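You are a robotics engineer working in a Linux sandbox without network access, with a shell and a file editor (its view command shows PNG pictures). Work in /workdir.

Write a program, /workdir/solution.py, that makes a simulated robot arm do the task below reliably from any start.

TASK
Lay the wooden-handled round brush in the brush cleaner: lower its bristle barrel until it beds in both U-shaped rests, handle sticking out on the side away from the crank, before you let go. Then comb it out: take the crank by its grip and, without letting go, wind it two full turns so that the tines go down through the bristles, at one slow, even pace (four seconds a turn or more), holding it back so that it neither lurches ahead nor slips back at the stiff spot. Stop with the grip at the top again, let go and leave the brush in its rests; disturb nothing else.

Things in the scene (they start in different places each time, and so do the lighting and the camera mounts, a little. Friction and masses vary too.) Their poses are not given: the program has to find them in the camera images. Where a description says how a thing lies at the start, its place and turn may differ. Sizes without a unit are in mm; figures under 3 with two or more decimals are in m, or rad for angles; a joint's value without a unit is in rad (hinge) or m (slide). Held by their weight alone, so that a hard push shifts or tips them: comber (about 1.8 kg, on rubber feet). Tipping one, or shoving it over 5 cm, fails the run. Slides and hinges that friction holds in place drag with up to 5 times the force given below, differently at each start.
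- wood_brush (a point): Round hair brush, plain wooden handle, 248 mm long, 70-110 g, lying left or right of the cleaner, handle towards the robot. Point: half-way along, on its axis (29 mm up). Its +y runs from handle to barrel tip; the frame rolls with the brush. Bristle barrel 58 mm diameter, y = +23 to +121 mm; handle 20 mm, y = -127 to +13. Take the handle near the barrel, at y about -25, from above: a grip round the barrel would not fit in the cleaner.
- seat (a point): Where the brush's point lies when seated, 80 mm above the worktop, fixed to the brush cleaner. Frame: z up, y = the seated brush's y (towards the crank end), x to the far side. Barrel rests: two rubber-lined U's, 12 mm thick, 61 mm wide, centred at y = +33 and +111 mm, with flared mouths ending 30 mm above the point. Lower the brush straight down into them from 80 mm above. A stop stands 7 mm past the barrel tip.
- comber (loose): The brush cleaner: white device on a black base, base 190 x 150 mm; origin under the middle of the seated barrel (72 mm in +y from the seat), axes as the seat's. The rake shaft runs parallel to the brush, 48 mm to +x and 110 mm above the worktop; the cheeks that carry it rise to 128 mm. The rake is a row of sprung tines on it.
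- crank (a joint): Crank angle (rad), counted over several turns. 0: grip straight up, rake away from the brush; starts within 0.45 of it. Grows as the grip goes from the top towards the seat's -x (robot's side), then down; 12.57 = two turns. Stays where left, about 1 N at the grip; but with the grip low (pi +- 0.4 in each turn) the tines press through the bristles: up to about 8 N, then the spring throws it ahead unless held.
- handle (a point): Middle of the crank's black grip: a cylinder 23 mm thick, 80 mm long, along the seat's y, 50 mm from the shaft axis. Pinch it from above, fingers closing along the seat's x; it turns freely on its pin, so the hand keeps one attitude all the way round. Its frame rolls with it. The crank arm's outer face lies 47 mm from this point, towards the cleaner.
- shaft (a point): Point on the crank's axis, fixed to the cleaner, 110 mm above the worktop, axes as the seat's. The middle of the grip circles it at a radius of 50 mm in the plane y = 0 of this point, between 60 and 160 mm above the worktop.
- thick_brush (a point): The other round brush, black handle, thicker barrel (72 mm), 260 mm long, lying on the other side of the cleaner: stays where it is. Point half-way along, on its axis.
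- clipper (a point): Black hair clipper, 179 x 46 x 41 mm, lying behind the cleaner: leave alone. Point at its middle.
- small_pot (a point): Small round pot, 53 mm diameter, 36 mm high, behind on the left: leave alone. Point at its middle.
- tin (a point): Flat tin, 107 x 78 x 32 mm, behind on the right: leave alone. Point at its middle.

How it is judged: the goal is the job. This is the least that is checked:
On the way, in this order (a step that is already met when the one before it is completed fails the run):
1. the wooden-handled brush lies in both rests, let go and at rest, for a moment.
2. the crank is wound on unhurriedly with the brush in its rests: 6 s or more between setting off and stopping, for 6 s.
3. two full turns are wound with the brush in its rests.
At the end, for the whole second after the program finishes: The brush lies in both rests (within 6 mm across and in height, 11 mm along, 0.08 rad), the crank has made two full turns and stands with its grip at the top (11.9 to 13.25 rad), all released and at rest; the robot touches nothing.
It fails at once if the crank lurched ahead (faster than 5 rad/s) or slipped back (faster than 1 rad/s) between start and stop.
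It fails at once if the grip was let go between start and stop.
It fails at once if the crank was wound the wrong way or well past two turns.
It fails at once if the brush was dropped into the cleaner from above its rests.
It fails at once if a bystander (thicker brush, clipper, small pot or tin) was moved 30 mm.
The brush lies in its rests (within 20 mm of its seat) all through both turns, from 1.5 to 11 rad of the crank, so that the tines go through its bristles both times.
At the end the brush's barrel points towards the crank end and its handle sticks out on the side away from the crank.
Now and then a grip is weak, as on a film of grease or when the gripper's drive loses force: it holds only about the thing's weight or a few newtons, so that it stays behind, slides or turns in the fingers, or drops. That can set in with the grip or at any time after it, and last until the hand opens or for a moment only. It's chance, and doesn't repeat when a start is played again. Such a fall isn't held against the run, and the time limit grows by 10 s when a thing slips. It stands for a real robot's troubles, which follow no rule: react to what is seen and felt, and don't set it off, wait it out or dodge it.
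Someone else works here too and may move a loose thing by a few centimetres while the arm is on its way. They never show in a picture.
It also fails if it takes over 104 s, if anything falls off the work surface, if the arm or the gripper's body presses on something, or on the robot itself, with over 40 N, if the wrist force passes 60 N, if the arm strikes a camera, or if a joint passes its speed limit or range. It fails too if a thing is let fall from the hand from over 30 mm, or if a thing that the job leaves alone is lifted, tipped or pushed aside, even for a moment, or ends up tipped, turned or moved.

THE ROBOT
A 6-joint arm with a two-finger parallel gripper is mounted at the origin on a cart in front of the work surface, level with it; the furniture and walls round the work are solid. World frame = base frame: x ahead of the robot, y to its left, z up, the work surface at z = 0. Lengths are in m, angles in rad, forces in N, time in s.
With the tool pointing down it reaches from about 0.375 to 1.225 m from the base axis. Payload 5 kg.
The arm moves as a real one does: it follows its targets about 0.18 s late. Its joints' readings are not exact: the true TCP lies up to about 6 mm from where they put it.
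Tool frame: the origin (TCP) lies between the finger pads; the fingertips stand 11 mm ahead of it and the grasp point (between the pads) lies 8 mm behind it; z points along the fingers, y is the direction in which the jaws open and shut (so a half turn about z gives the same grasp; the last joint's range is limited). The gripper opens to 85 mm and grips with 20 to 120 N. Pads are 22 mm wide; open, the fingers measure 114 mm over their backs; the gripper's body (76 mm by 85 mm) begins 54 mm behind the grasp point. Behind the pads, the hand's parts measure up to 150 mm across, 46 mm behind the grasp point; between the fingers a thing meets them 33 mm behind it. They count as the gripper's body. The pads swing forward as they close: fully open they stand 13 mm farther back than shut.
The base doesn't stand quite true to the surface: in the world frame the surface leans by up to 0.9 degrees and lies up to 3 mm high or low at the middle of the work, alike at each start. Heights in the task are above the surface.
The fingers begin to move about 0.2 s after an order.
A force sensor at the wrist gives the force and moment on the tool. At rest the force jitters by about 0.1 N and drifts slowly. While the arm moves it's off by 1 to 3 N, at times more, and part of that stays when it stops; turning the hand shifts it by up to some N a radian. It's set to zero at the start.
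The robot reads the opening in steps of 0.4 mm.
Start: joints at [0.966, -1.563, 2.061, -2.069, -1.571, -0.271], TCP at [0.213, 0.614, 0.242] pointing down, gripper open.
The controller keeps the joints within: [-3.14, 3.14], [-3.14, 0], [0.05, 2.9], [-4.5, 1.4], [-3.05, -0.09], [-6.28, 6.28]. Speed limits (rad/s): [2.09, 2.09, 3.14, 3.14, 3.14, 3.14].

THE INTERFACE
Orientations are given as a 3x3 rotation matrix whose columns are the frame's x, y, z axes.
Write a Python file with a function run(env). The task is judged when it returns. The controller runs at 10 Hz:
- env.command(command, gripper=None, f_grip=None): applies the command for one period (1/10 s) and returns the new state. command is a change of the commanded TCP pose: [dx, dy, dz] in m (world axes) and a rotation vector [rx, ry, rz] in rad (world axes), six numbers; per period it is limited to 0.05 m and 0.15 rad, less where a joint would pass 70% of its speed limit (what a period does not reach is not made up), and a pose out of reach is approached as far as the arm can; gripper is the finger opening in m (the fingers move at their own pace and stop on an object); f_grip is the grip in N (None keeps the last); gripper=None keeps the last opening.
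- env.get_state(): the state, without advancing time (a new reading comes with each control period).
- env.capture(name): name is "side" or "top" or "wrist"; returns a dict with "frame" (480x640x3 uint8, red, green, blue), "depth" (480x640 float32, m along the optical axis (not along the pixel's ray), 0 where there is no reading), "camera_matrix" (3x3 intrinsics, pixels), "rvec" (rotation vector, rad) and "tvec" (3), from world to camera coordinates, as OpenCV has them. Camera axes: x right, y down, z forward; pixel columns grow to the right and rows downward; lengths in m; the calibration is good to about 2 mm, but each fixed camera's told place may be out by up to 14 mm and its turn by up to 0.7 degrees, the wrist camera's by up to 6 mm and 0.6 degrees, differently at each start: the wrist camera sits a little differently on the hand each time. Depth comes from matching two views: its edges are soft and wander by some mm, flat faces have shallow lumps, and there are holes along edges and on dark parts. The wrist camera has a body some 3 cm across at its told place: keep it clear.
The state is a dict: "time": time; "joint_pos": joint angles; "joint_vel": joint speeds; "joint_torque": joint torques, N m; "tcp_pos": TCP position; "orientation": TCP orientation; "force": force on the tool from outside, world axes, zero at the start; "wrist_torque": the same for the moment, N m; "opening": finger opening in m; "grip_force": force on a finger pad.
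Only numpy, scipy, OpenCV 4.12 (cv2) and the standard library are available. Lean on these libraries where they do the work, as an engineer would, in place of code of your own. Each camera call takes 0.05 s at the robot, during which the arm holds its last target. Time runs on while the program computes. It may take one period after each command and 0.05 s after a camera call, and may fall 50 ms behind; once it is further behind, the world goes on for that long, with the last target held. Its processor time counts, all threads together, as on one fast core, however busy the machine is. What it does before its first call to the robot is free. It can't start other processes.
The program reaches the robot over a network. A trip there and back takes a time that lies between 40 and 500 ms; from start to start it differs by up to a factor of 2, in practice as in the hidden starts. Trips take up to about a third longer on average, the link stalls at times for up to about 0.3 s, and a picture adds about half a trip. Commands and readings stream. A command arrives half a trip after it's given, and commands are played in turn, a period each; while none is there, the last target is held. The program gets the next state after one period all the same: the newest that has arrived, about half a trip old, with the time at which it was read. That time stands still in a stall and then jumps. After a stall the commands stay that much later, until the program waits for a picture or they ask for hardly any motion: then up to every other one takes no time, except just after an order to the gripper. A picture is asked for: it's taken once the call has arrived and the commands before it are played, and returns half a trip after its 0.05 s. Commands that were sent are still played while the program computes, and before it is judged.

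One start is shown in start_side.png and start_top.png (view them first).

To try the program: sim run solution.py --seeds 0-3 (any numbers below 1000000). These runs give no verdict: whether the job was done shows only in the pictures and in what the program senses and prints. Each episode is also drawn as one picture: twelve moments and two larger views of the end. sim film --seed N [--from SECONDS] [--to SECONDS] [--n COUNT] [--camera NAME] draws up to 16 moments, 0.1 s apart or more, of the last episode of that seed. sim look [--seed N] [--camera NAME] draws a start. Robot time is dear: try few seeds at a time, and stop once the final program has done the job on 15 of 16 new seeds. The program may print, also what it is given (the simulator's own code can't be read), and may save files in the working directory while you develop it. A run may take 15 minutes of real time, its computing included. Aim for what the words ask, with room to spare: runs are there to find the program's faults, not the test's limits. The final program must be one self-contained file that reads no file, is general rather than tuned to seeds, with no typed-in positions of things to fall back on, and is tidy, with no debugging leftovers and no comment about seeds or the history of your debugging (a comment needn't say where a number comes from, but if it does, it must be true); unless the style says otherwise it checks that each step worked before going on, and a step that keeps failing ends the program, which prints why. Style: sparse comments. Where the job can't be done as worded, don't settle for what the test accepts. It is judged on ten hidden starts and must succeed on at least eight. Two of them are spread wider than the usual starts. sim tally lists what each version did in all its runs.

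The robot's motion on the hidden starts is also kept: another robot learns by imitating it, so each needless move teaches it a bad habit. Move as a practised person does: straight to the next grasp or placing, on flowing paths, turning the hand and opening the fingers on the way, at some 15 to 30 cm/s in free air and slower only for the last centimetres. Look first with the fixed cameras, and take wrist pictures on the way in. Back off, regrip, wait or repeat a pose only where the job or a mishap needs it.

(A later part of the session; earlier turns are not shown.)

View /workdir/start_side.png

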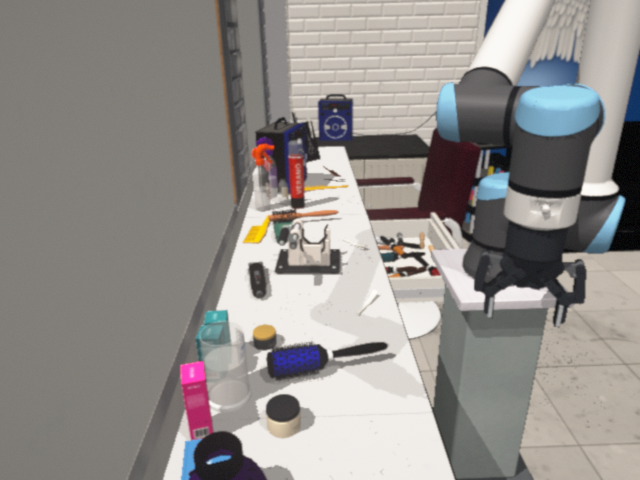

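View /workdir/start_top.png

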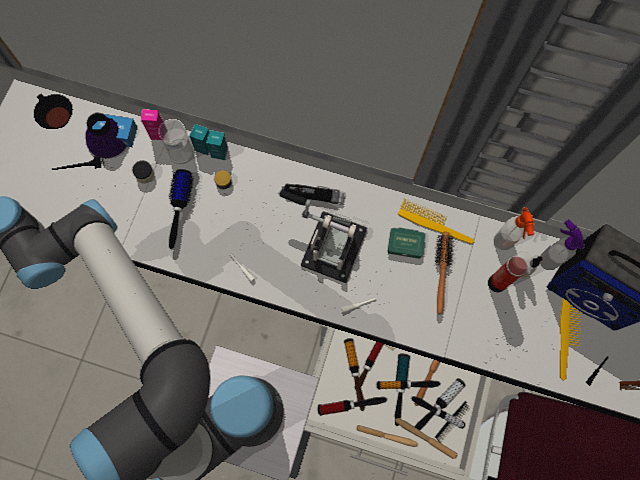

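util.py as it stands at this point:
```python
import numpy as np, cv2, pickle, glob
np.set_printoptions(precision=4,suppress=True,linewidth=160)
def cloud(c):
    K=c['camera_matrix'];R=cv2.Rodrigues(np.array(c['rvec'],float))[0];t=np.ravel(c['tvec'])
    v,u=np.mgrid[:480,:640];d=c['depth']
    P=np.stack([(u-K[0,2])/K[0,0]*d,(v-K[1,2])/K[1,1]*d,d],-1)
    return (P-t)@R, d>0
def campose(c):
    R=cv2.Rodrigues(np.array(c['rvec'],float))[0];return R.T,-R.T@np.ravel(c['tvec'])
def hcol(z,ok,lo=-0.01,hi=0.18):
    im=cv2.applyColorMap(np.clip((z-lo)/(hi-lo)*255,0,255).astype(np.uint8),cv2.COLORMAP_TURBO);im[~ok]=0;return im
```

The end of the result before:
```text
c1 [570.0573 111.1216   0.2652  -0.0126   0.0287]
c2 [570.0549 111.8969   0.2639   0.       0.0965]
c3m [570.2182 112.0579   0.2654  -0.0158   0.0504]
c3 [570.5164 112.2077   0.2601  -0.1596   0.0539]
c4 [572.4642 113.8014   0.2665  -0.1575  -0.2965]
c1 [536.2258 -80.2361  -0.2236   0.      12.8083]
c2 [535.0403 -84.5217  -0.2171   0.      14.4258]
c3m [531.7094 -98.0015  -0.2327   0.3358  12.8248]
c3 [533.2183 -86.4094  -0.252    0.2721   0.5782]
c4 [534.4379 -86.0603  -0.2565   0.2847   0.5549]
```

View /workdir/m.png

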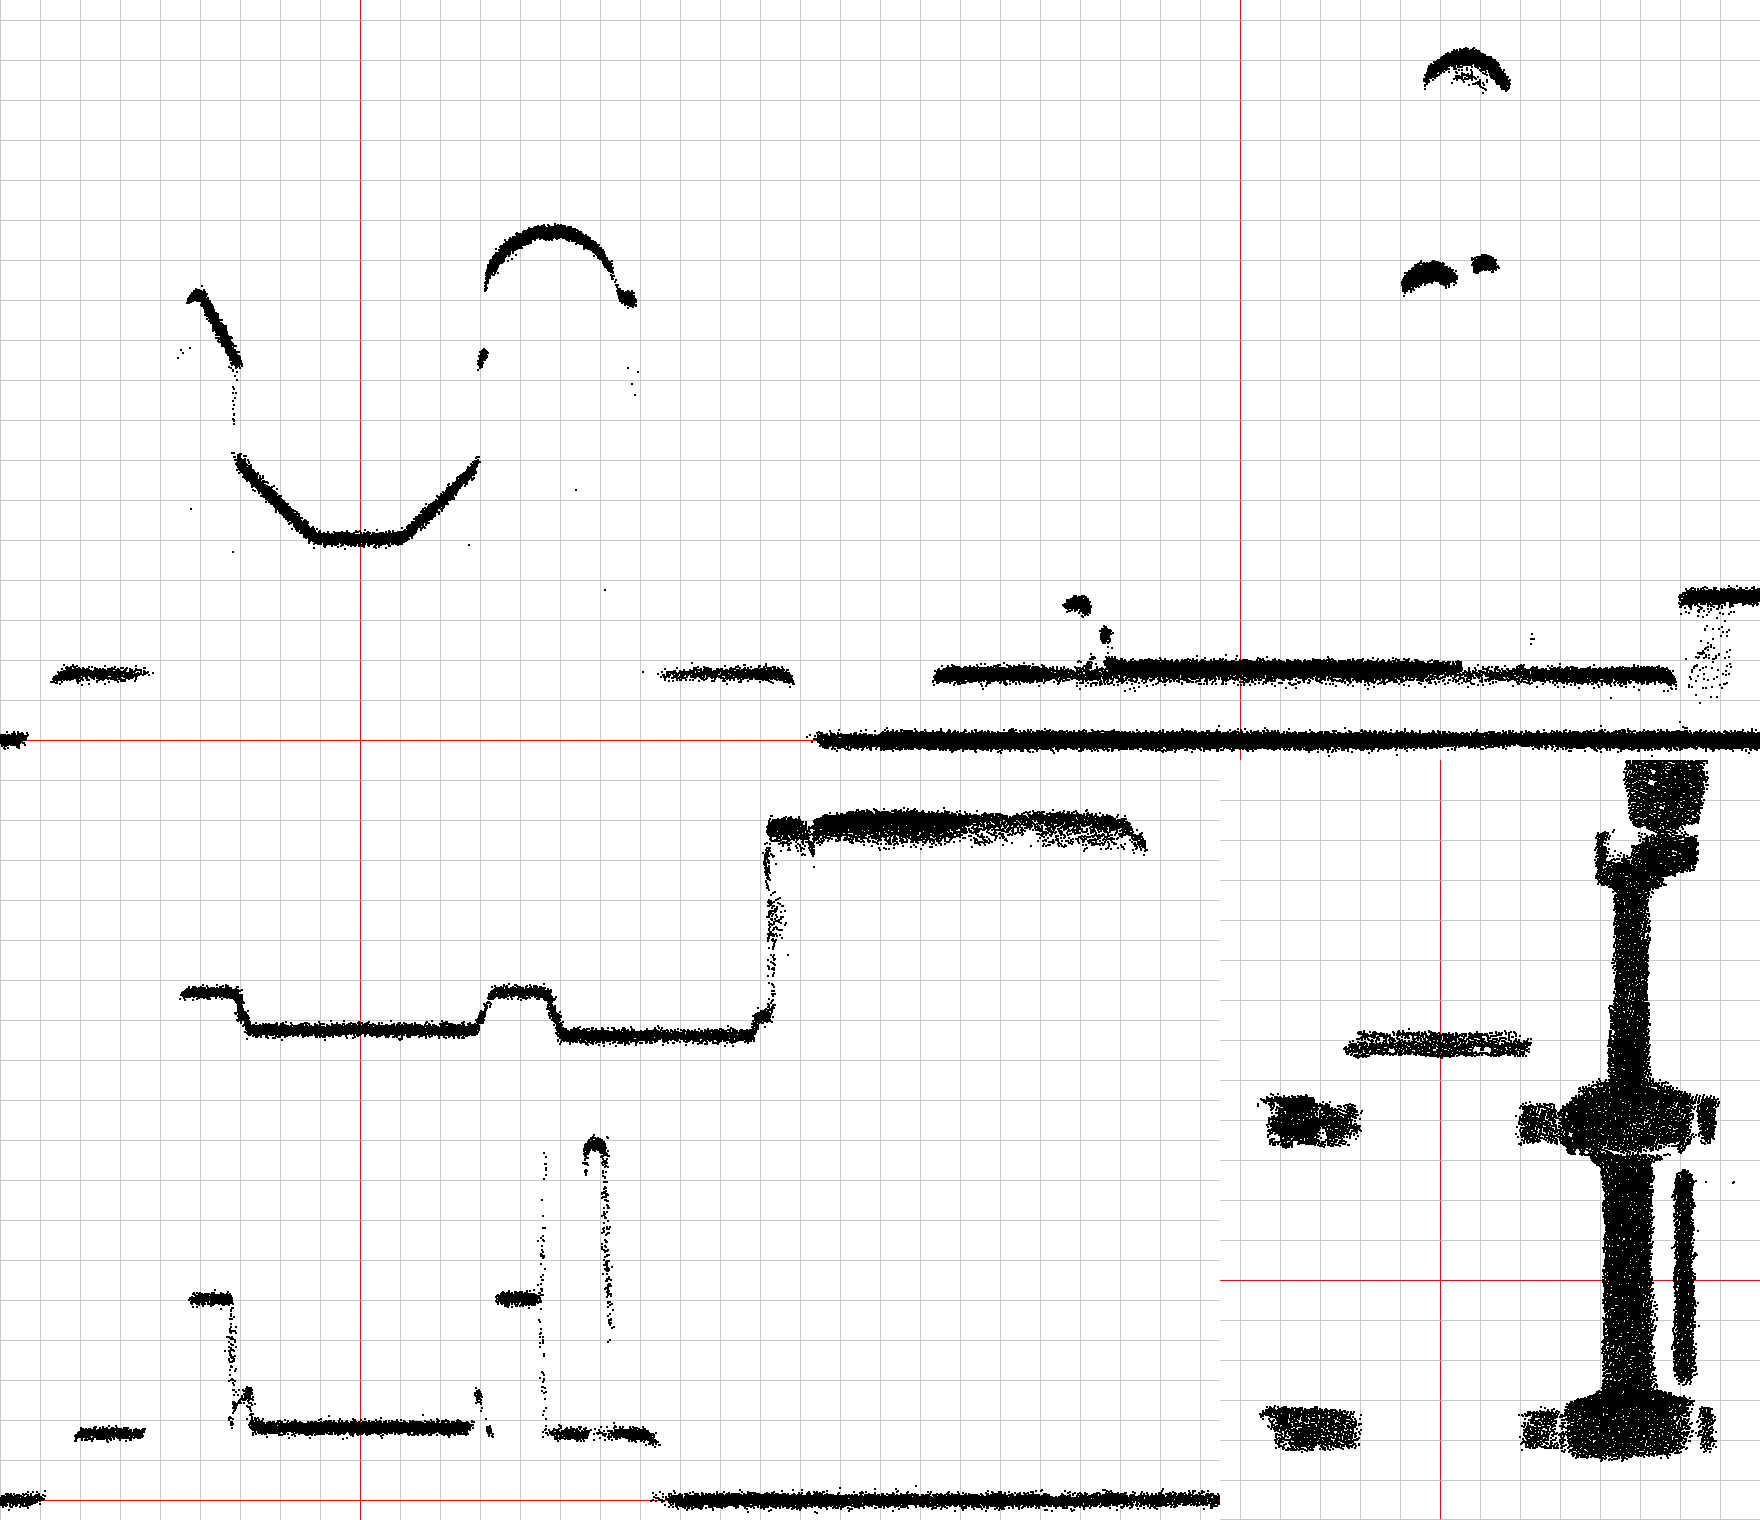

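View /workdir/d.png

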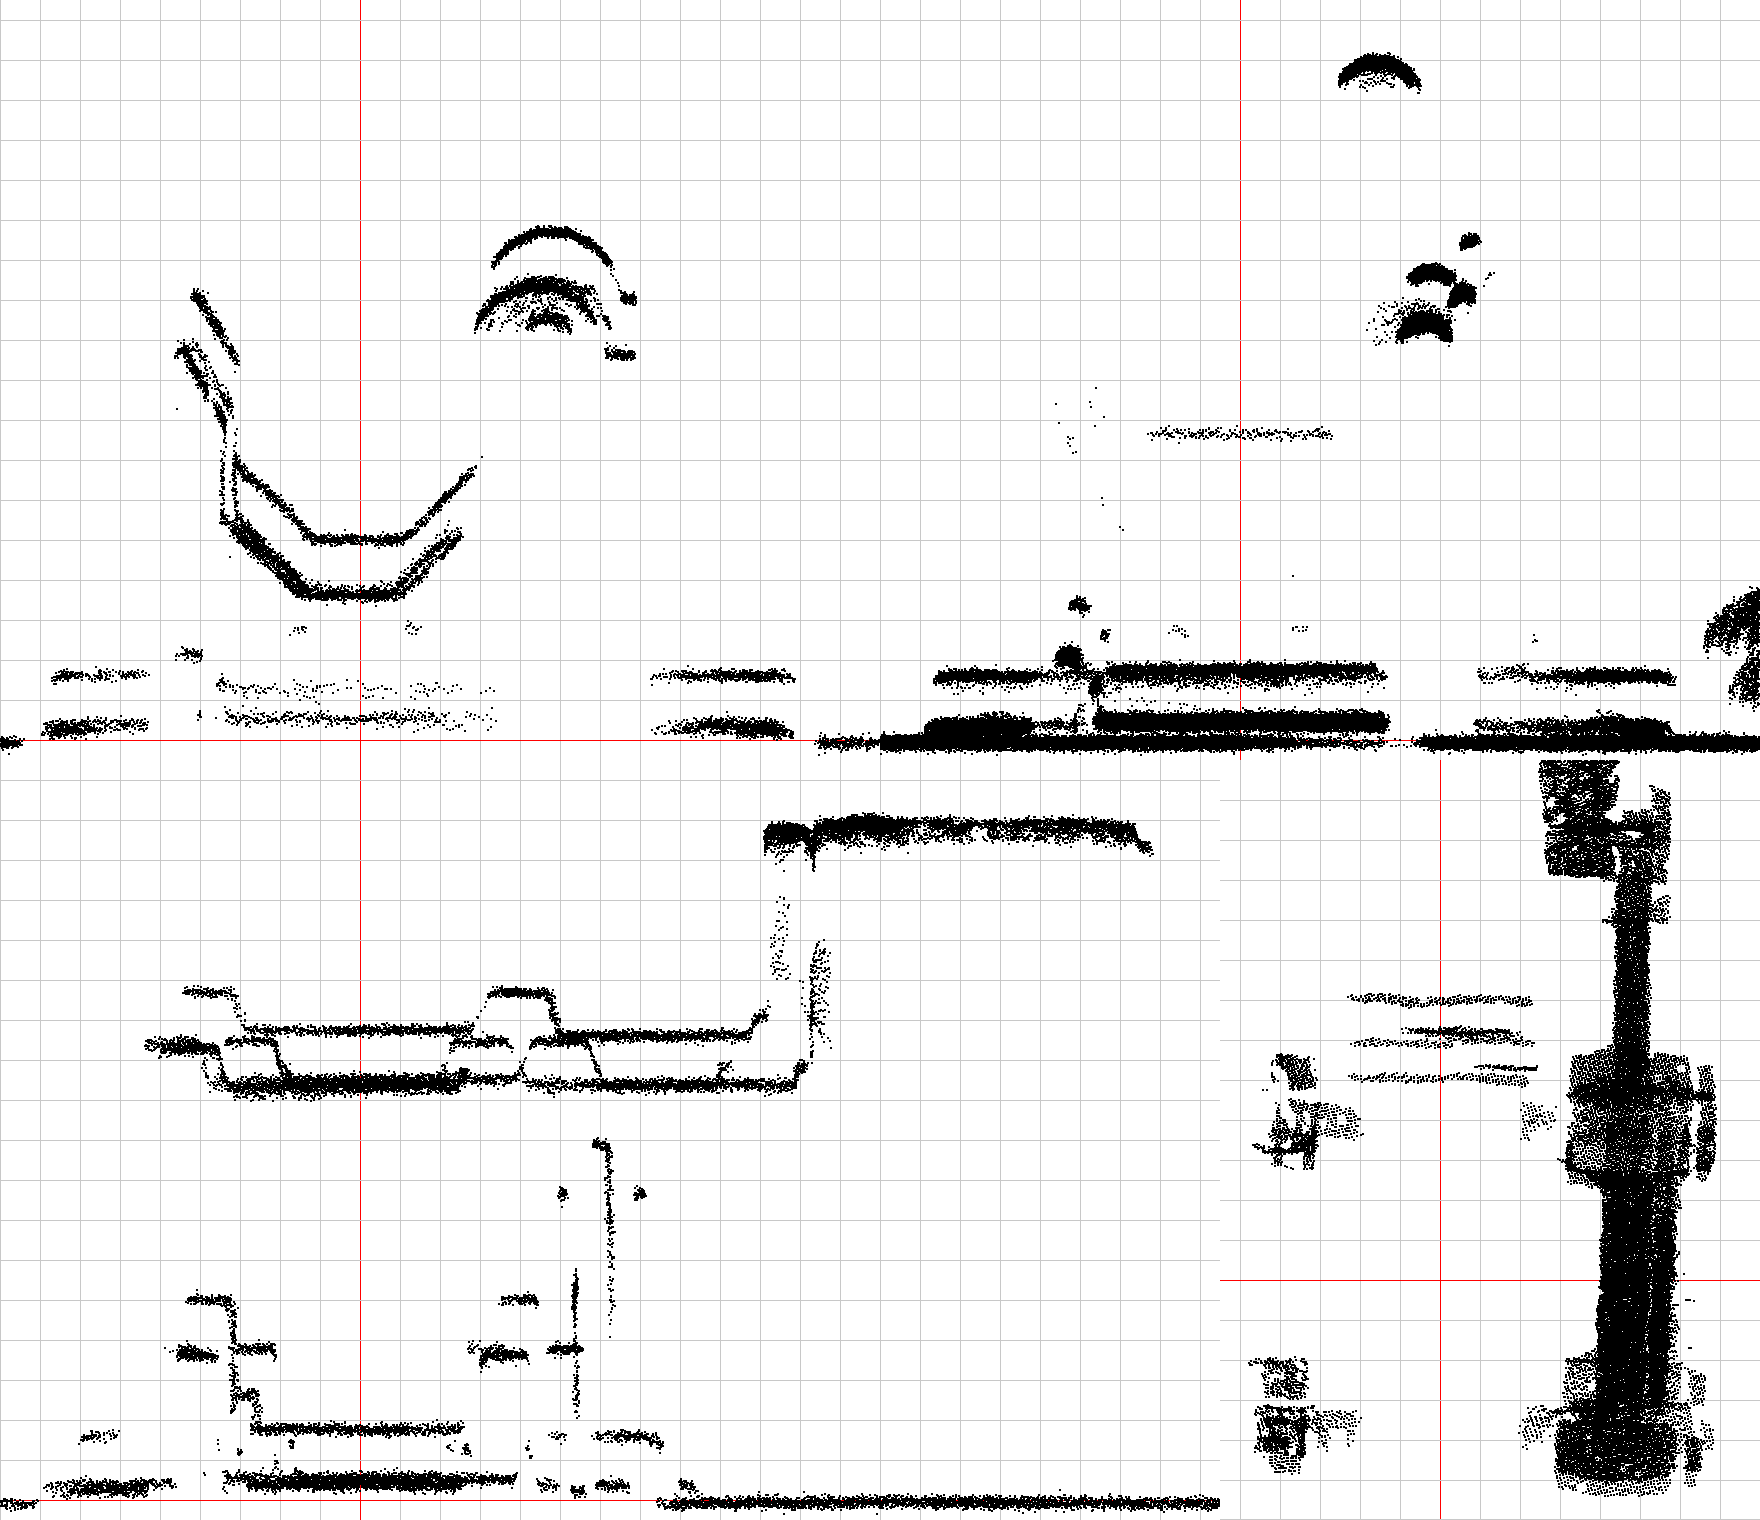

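```bash
cd /workdir; cat > part1.py <<'E'
"""Lay the wooden brush in the brush cleaner, then wind its crank two turns."""
from dataclasses import dataclass

import cv2
import numpy as np
from scipy.interpolate import BPoly
from scipy.optimize import least_squares
from scipy.spatial.transform import Rotation, Slerp

MM = 1e-3
UP = np.array([0.0, 0.0, 1.0])

# Cleaner, in its own frame (origin on the worktop, under the seated barrel).
SEAT = np.array([0, -72, 80]) * MM
SHAFT = np.array([48, 160, 110]) * MM
CRANK_RADIUS = 50 * MM
REST_OUTLINE = np.array([(-41, 111), (-30.5, 94), (-30.5, 70), (-12, 50.5),
                         (12, 50.5), (30.5, 70), (30.5, 100)]) * MM

# Brush: radius of the wood along its axis, and the span of the bristles.
WOOD_Y = np.array([-127, -120, -105, -85, -60, -35, -20, -8, 3, 9, 20, 110, 121]) * MM
WOOD_R = np.array([5, 7.5, 9.7, 11.2, 10.5, 8.7, 7.5, 6.7, 7.8, 10, 11.7, 11.5, 6]) * MM
BRISTLES = (22 * MM, 112 * MM)


class Failure(Exception):
    pass


@dataclass
class Pose:
    R: np.ndarray
    p: np.ndarray

    def __matmul__(self, other):
        return Pose(self.R @ other.R, self.at(other.p))

    def at(self, points):
        return np.asarray(points) @ self.R.T + self.p

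    def local(self, points):
        return (np.asarray(points) - self.p) @ self.R

    def inv(self):
        return Pose(self.R.T, -self.p @ self.R)

    def shifted(self, offset):
        return Pose(self.R, self.p + offset)


def unit(v):
    return v / np.linalg.norm(v)


def axes_along(y, up=UP):
    """Axes with y exactly as given and z as near to `up` as that allows."""
    y = unit(np.asarray(y, float))
    x = unit(np.cross(y, up))
    return np.column_stack([x, y, np.cross(x, y)])


def planar(x, y, yaw):
    c, s = np.cos(yaw), np.sin(yaw)
    return Pose(np.array([[c, -s, 0], [s, c, 0], [0, 0, 1]]), np.array([x, y, 0.0]))


def thin(points, count):
    return points[np.linspace(0, len(points) - 1, min(count, len(points))).astype(int)]


def radial(points):
    return np.hypot(points[..., 0], points[..., 2])


# ---------------------------------------------------------------- perception

def camera_pose(shot):
    R = cv2.Rodrigues(np.asarray(shot["rvec"], float))[0]
    return Pose(R, np.ravel(shot["tvec"])).inv()


class View:
    """A picture as world points, with the frame of the worktop it shows."""

    def __init__(self, shot, camera, tool=None):
        self.tool = tool
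        step = 1 if tool is None else 2
        depth, K = shot["depth"], shot["camera_matrix"]
        spread = cv2.morphologyEx(depth, cv2.MORPH_GRADIENT, np.ones((3, 3), np.uint8))
        v, u = np.nonzero(depth[::step, ::step] > 0)
        v, u = v * step, u * step
        rays = np.column_stack([(u - K[0, 2]) / K[0, 0], (v - K[1, 2]) / K[1, 1], np.ones(len(u))])
        points = camera.at(rays * depth[v, u, None])
        keep = (points[:, 2] > -0.05) & (points[:, 2] < 0.3) & (np.abs(points[:, 1]) < 0.8)
        if tool is not None:
            x, y, z = tool.local(points).T
            keep &= ~((z < -30 * MM) | ((z < 14 * MM) & (np.abs(x) < 14 * MM) & (np.abs(y) > 6 * MM)))
        v, u, self.points = v[keep], u[keep], points[keep]
        hue, sat, val = cv2.cvtColor(shot["frame"], cv2.COLOR_RGB2HSV)[v, u].T
        self.wood = (hue >= 5) & (hue <= 16) & (sat > 95) & (val > 35)
        self.dark = ~self.wood & (val < 70)
        self.firm = spread[v, u] < (5 * MM if tool is not None else np.inf)
        self.table = self.fit_worktop(1 * MM if tool is not None else 5 * MM)
        self.height = self.table.local(self.points)[:, 2]

    def fit_worktop(self, noise):
        low = thin(self.points[self.firm & (self.points[:, 2] < 0.04)], 1000)
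        if len(low) < 200:
            raise Failure("the worktop is not in view")
        A = np.column_stack([low[:, :2], np.ones(len(low))])
        plane = [0, 0, np.percentile(low[:, 2], 35)]
        for scale in (3 * noise, noise):
            plane = least_squares(lambda c: A @ c - low[:, 2], plane, jac=lambda c: A,
                                  loss="cauchy", f_scale=scale, max_nfev=15).x
        return Pose(axes_along([0, 1, plane[1]], np.r_[-plane[:2], 1]), plane[2] * UP)


def camera_offset(shot, camera_on_tool):
    """Error of the wrist camera's told place, from where it shows the fully open pads."""
    K, depth = shot["camera_matrix"], shot["depth"]
    v, u = np.nonzero((depth > 0) & (depth < 0.17))
    rays = np.column_stack([(u - K[0, 2]) / K[0, 0], (v - K[1, 2]) / K[1, 1], np.ones(len(u))])
    points = camera_on_tool.at(rays * depth[v, u, None])
    eye = camera_on_tool.p
    offsets = []
    for side in (-1, 1):
        pad = points[(np.abs(side * points[:, 1] - 46 * MM) < 12 * MM) & (np.abs(points[:, 0]) < 20 * MM)
                     & (np.abs(points[:, 2] + 12 * MM) < 20 * MM)]
        body = pad[pad[:, 2] < -14 * MM]
        if len(body) < 100:
            raise Failure("the wrist camera does not show the finger pads")
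        inner = np.percentile(side * body[:, 1], 3)
        edge = np.percentile(body[:, 0], 97)
        inner = np.median(side * body[side * body[:, 1] < inner + 1.5 * MM, 1])
        edge = np.median(body[body[:, 0] > edge - 1.5 * MM, 0])
        # The tip lies where the last ray that meets the pad crosses the pad's near edge.
        slope = np.percentile((eye[0] - pad[:, 0]) / (pad[:, 2] - eye[2]), 0.3)
        tip = eye[2] + (eye[0] - edge) / slope
        offsets.append([11 * MM - edge, -side * inner, -2 * MM - tip])
    return np.mean(offsets, axis=0)


def rod(points, centre, radius, y0, y1):
    """Distance to a cylinder that lies along y; its measures in mm."""
    across = np.hypot(points[..., 0] - centre[0] * MM, points[..., 2] - centre[1] * MM) - radius * MM
    return extrude(across, np.abs(points[..., 1] - (y0 + y1) / 2 * MM) - (y1 - y0) / 2 * MM)


def extrude(across, along):
    return np.minimum(np.maximum(across, along), 0) + np.hypot(np.maximum(across, 0), np.maximum(along, 0))


def cleaner_distance(points, angle):
    """Distance from points in the cleaner's frame to its upper parts, the crank at `angle`."""
    shaft = SHAFT[::2] / MM
    grip = shaft + CRANK_RADIUS / MM * np.array([-np.sin(angle), np.cos(angle)])
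    rake = shaft + 15 * np.array([np.cos(angle + 0.65), np.sin(angle + 0.65)])
    mirrored = points.copy()
    mirrored[:, 1] = np.abs(points[:, 1])
    start, along = REST_OUTLINE[:-1], np.diff(REST_OUTLINE, axis=0)
    rel = points[:, None, ::2] - start
    share = np.clip((rel * along).sum(-1) / (along ** 2).sum(-1), 0, 1)
    outline = np.linalg.norm(rel - share[..., None] * along, axis=-1).min(1)
    stop = np.abs(points - np.array([0, 58.5, 60]) * MM) - np.array([24, 2.5, 30]) * MM
    return np.min([
        rod(points, shaft, 6, 0, 100), rod(points, shaft, 7.7, -39, 39), rod(points, shaft, 10.5, 99, 113),
        rod(mirrored, shaft, 17, 31, 47), rod(points, rake, 4, -28, 28),
        rod(points, grip, 10, 102, 112), rod(points, grip, 11.5, 114, 194),
        np.hypot(outline, np.maximum(np.abs(mirrored[:, 1] - 39 * MM) - 6 * MM, 0)),
        extrude(extrude(stop[:, 0], stop[:, 2]), stop[:, 1])], axis=0)


class CleanerFinder:
    LOW, CELL, SHAPE = np.array([-80, -80, 40]) * MM, 4 * MM, (48, 78, 40)

    def __init__(self):
        cells = self.LOW + (np.indices(self.SHAPE).reshape(3, -1).T + 0.5) * self.CELL
        distance = np.min([np.abs(cleaner_distance(cells, a)) for a in (-0.4, -0.2, 0, 0.2, 0.4)], axis=0)
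        votes = np.maximum(1 - (distance / (9 * MM)) ** 2, -0.4).reshape(self.SHAPE)
        self.votes = np.pad(votes[1:-1, 1:-1, 1:-1], 1).astype(np.float32)

    def search(self, points, xs, ys, yaws):
        """The planar pose, out of a grid, at which most points lie on the cleaner."""
        places = np.stack(np.meshgrid(xs, ys), -1).reshape(-1, 2)
        points = thin(points, 300)
        best = (-np.inf,)
        for yaw in yaws:
            R = planar(0, 0, yaw).R
            cell = ((points @ R - self.LOW) / self.CELL).astype(np.int32)
            shift = np.rint(places @ R[:2, :2] / self.CELL).astype(np.int32)
            index = (cell[:, 0] - shift[:, :1], cell[:, 1] - shift[:, 1:], cell[None, :, 2])
            score = self.votes.take(np.ravel_multi_index(index, self.SHAPE, mode="clip")).sum(1)
            best = max(best, (score.max(), *places[score.argmax()], yaw))
        return np.array(best[1:])

    def from_afar(self, view):
        points = view.table.local(view.points[(view.height > 0.075) & (view.height < 0.185)])
        points = points[(np.abs(points[:, 0] - 0.56) < 0.21) & (np.abs(points[:, 1]) < 0.45)]
        if len(points) < 50:
            raise Failure("the cleaner is not to be seen")
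        x, y, yaw = self.search(points, np.arange(0.4, 0.73, 0.015), np.arange(-0.33, 0.33, 0.015),
                                np.arange(-0.75, 0.76, 0.15))
        near = np.arange(-4, 5) * 4 * MM
        return planar(*self.search(points, x + near, y + near, yaw + np.arange(-4, 5) * 0.04))

    def from_close(self, view, guess, brush=None):
        """The cleaner's pose and crank angle (None if the grip is out of view), or None."""
        use = view.firm & ~view.wood & (view.height > 0.046) & (view.height < 0.18)
        points = view.points[use]
        points = points[np.all(np.abs(guess.local(points)[:, :2] - [0.02, 0.07]) < [0.13, 0.2], axis=1)]
        if brush is not None:
            points = points[radial(brush.local(points)) > 32 * MM]
        if len(points) < 150:
            return None
        points, guess = thin(view.table.local(points), 900), view.table.inv() @ guess
        near = np.arange(-10, 11) * 6 * MM
        start = self.search(points, guess.p[0] + near, guess.p[1] + near,
                            np.arctan2(guess.R[1, 0], guess.R[0, 0]) + np.arange(-5, 6) * 0.06)
        local = planar(*start).local(points)
        grip = local[(local[:, 2] > 0.145) & (np.abs(local[:, 1] - 0.15) < 0.06)
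                     & (np.abs(local[:, 0] - SHAFT[0]) < 0.05)]
        seen = len(grip) > 40
        angle = np.arcsin(np.clip((SHAFT[0] - np.median(grip[:, 0])) / CRANK_RADIUS, -1, 1)) if seen else 0

        def residual(x):
            return np.r_[cleaner_distance(planar(*x[:3]).local(points), x[3]), 1e-3 * x[3]]

        x = np.r_[start, angle]
        for scale in (3 * MM, 0.8 * MM):
            x = least_squares(residual, x, loss="cauchy", f_scale=scale, x_scale=[1, 1, 10, 20],
                              ftol=1e-4, max_nfev=12).x
        on_it = np.abs(residual(x)[:-1]) < 2 * MM
        local = planar(*x[:3]).local(points)
        around = np.all(np.abs(local[:, :2] - [0.01, 0.07]) < [0.06, 0.13], axis=1)
        if on_it.sum() < max(100, 0.6 * around.sum()) or np.ptp(local[on_it, 1]) < 0.07:
            return None
        return view.table @ planar(*x[:3]), (x[3] if seen else None)


def wood_patch(view, near=None):
    """The points of the longest narrow wood-coloured patch that could be the brush."""
    points = view.points[view.wood & view.firm & (view.height > 0.008) & (view.height < 0.27)]
    if near is not None:
        points = points[np.linalg.norm(points - near, axis=1) < 0.25]
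    if len(points) < 40:
        return None
    cells = ((points[:, :2] - points[:, :2].min(0)) / 0.005).astype(int)
    grid = np.zeros(cells.max(0) + 1, np.uint8)
    grid[tuple(cells.T)] = 1
    labels = cv2.connectedComponents(cv2.dilate(grid, np.ones((5, 5), np.uint8)))[1][tuple(cells.T)]
    best, longest = None, 0.07
    for label in np.flatnonzero(np.bincount(labels) >= 40):
        patch = points[labels == label]
        spread = patch - patch.mean(0)
        axes = np.linalg.svd(spread, full_matrices=False)[2]
        length = np.ptp(spread @ axes[0])
        if longest < length < 0.32 and (spread @ np.cross(axes[0], UP)).std() < 0.012:
            best, longest = patch, length
    return best


def wood_distance(points):
    y = points[..., 1]
    across = radial(points) - np.interp(y, WOOD_Y, WOOD_R)
    return extrude(across, np.maximum(WOOD_Y[0] - y, y - WOOD_Y[-1]))


def find_brush(view, near=None):
    """The wooden brush's pose (z as near to up as its axis allows), or None."""
    wood = wood_patch(view, near)
    if wood is None:
        return None
    wood = thin(wood, 700)
    close = view.tool is not None
    direction = np.linalg.svd(wood - wood.mean(0), full_matrices=False)[2][0]
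    pose = Pose(axes_along(direction), wood.mean(0) - (8 * MM if close else 0) * UP)

    def moved(x):
        return pose @ Pose(axes_along([x[3], 1, x[4]]), np.array(x[:3]))

    def refine(residual, scale):
        fit = least_squares(lambda x: np.r_[residual(moved(x).local(wood)), 1e-3 * x], np.zeros(5),
                            loss="cauchy", f_scale=scale, x_scale=[1, 3, 1, 10, 10], ftol=1e-4, max_nfev=12)
        return moved(fit.x)

    if close:
        pose = refine(lambda q: radial(q) - 10 * MM, 3 * MM)

    # Which end is the barrel, and where: by the wood's outline and the dark bristles round it.
    dark = pose.local(view.points[view.dark & (view.height > 0.012)])
    dark = thin(dark[(radial(dark) < 27 * MM) & (np.abs(dark[:, 0]) > 12 * MM) & (np.abs(dark[:, 1]) < 0.2)], 300)
    local = thin(pose.local(wood), 250)
    shifts = np.arange(-0.12, 0.12, 3 * MM)[:, None, None] * [0, 1, 0]
    options = []
    for flip in (planar(0, 0, 0), planar(0, 0, np.pi)):
        q = flip.local(local) - shifts
        miss = wood_distance(q) / (3 * MM) if close else np.maximum(np.abs(q[..., 1]) - 0.115, 0) / (10 * MM)
        y = (flip.local(dark) - shifts)[..., 1]
        stray = ((y < BRISTLES[0]) | (y > BRISTLES[1])).sum(1) / max(len(dark), 30)
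        cost = np.minimum(miss ** 2, 4).mean(1) + (0.5 if close else 0.1) * stray
        options.append((cost.min(), pose @ flip @ Pose(np.eye(3), shifts[cost.argmin(), 0])))
    pose = min(options, key=lambda option: option[0])[1]
    if close:
        pose = refine(wood_distance, 1 * MM)
        if np.mean(np.abs(wood_distance(pose.local(wood))) < 2.5 * MM) < 0.7:
            return None
    return Pose(axes_along(pose.R[:, 1]), pose.p)
E
cat > t1.py <<'E'
from util import *
from part1 import *
import time
F=CleanerFinder()
def ps(p): return None if p is None else (np.round(p.p*1000,1),round(np.arctan2(-p.R[0,1],p.R[1,1]),4),round(p.R[2,1],4))
def T(f,*a):
    t=time.process_time();r=f(*a);print('[%s %d ms]'%(f.__name__,(time.process_time()-t)*1e3),end=' ');return r
if __name__=='__main__':
  for f in sorted(glob.glob('data/cap*')):
    d=pickle.load(open(f,'rb'));s=d['s'];tool=Pose(s['orientation'],s['tcp_pos'])
    print(T(camera_offset,d['wrist'],tool.inv()@camera_pose(d['wrist']))*1000)
    v=T(View,d['top'],camera_pose(d['top']));print(ps(T(F.from_afar,v)),ps(T(find_brush,v)))
  for f in sorted(glob.glob('data/ex_*')):
    L=pickle.load(open(f,'rb'));C=L['caps'];s=C[2][2];tool=Pose(s['orientation'],s['tcp_pos'])
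    m=tool.inv()@camera_pose(C[2][1]);off=camera_offset(C[2][1],m);print(off*1000)
    v=View(C[0][1],camera_pose(C[0][1]));g=F.from_afar(v);print(ps(g),ps(find_brush(v)))
    for tag,c,s,p in C[3:]:
        tool=camera_pose(c)@m.inv();v=T(View,c,tool@m.shifted(off),tool);r=T(F.from_close,v,g);b=T(find_brush,v)
        print('\n  ',tag,r and (ps(r[0]),r[1]),'brush',ps(b))
E
OMP_NUM_THREADS=1 python3 t1.py
```

```text
[camera_offset 3 ms] [ 0.362  -0.7345  8.8519]
[View 31 ms] [from_afar 28 ms] [find_brush 6 ms] (array([591., -56.,   0.]), np.float64(-0.04), np.float64(0.0)) (array([ 465.8, -424.1,   45.6]), np.float64(-1.4184), np.float64(0.0562))
[camera_offset 3 ms] [ 5.3567 -1.159   4.6874]
[View 27 ms] [from_afar 31 ms] [find_brush 4 ms] (array([ 524., -102.,    0.]), np.float64(-0.22), np.float64(0.0)) (array([555.2, 421.1,  49.4]), np.float64(-1.8616), np.float64(0.0572))
[camera_offset 3 ms] [2.9269 3.5357 8.085 ]
[View 25 ms] [from_afar 32 ms] [find_brush 3 ms] (array([553., 143.,   0.]), np.float64(0.31), np.float64(0.0)) (array([416.4, 431.3,  28.9]), np.float64(-1.7769), np.float64(0.0203))
[camera_offset 3 ms] [ 3.9471 -2.4698  8.0584]
[View 20 ms] [from_afar 32 ms] [find_brush 3 ms] (array([543., -90.,   0.]), np.float64(-0.3), np.float64(0.0)) (array([ 531.7, -447.2,   35.2]), np.float64(-1.4836), np.float64(0.0497))
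[2.9262 3.5347 8.0857]
(array([553., 143.,   0.]), np.float64(0.31), np.float64(0.0)) (array([416.4, 431.3,  28.9]), np.float64(-1.7769), np.float64(0.0203))
[View 10 ms] [from_close 59 ms] [find_brush 0 ms] 
   c1 ((array([573.2, 114.8,  -2.8]), np.float64(0.2607), np.float64(-0.0046)), None) brush None
[View 10 ms] [from_close 50 ms] [find_brush 0 ms] 
   c2 ((array([573. , 115.3,  -3.4]), np.float64(0.2623), np.float64(-0.005)), None) brush None
[View 10 ms] [from_close 55 ms] [find_brush 0 ms] 
   c3m ((array([573.4, 115.2,  -3.1]), np.float64(0.2667), np.float64(-0.0045)), np.float64(-0.185286704801885)) brush None
[View 9 ms] [from_close 52 ms] [find_brush 0 ms] 
   c3 ((array([573.8, 116.1,  -2.9]), np.float64(0.2607), np.float64(-0.0042)), np.float64(-0.1588699437425532)) brush None
[View 10 ms] [from_close 49 ms] [find_brush 12 ms] 
   c4 ((array([575.5, 117. ,  -2.7]), np.float64(0.2729), np.float64(-0.003)), np.float64(-0.18273013448694536)) brush (array([431. , 410.8,  25.2]), np.float64(-1.7634), np.float64(0.0255))
[View 9 ms] [from_close 44 ms] [find_brush 13 ms] 
   c5 ((array([573.9, 118.3,  -2.7]), np.float64(0.2647), np.float64(0.0018)), np.float64(-0.17353320368285965)) brush (array([429.4, 411.3,  26.4]), np.float64(-1.7674), np.float64(0.0182))
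[View 9 ms] [from_close 0 ms] [find_brush 10 ms] 
   b1 None brush (array([430.8, 415.1,  25.4]), np.float64(-1.7616), np.float64(0.0167))
[View 9 ms] [from_close 0 ms] [find_brush 11 ms] 
   b2 None brush (array([429. , 415.1,  24.6]), np.float64(-1.7625), np.float64(0.0153))
[ 3.9484 -2.4704  8.0562]
(array([543., -90.,   0.]), np.float64(-0.3), np.float64(0.0)) (array([ 531.7, -447.2,   35.2]), np.float64(-1.4836), np.float64(0.0497))
[View 9 ms] [from_close 60 ms] [find_brush 0 ms] 
   c1 ((array([529.9, -82.1,  -4.8]), np.float64(-0.259), np.float64(0.0004)), None) brush None
[View 9 ms] [from_close 42 ms] [find_brush 0 ms] 
   c2 ((array([530. , -82.3,  -5.1]), np.float64(-0.2571), np.float64(-0.0003)), None) brush None
[View 9 ms] [from_close 44 ms] [find_brush 0 ms] 
   c3m ((array([530.2, -82.5,  -4.6]), np.float64(-0.2604), np.float64(0.0007)), np.float64(0.2444460383229847)) brush None
[View 10 ms] [from_close 41 ms] [find_brush 0 ms] 
   c3 ((array([530.7, -82.6,  -4.4]), np.float64(-0.2505), np.float64(0.0002)), np.float64(0.25814683024212803)) brush None
[View 9 ms] [from_close 42 ms] [find_brush 0 ms] 
   c4 ((array([532.4, -81.3,  -3.9]), np.float64(-0.2471), np.float64(0.0024)), np.float64(0.25487605632561555)) brush None
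[View 10 ms] [from_close 50 ms] [find_brush 0 ms] 
   c5 ((array([532.1, -79.4,  -4.4]), np.float64(-0.2503), np.float64(0.0132)), np.float64(0.255286584338114)) brush None
[View 11 ms] [from_close 0 ms] [find_brush 10 ms] 
   b1 None brush (array([ 540.5, -443.8,   24.8]), np.float64(-1.4687), np.float64(0.0204))
[View 10 ms] [from_close 0 ms] [find_brush 13 ms] 
   b2 None brush (array([ 538.5, -444.5,   24.4]), np.float64(-1.4703), np.float64(0.0172))
```

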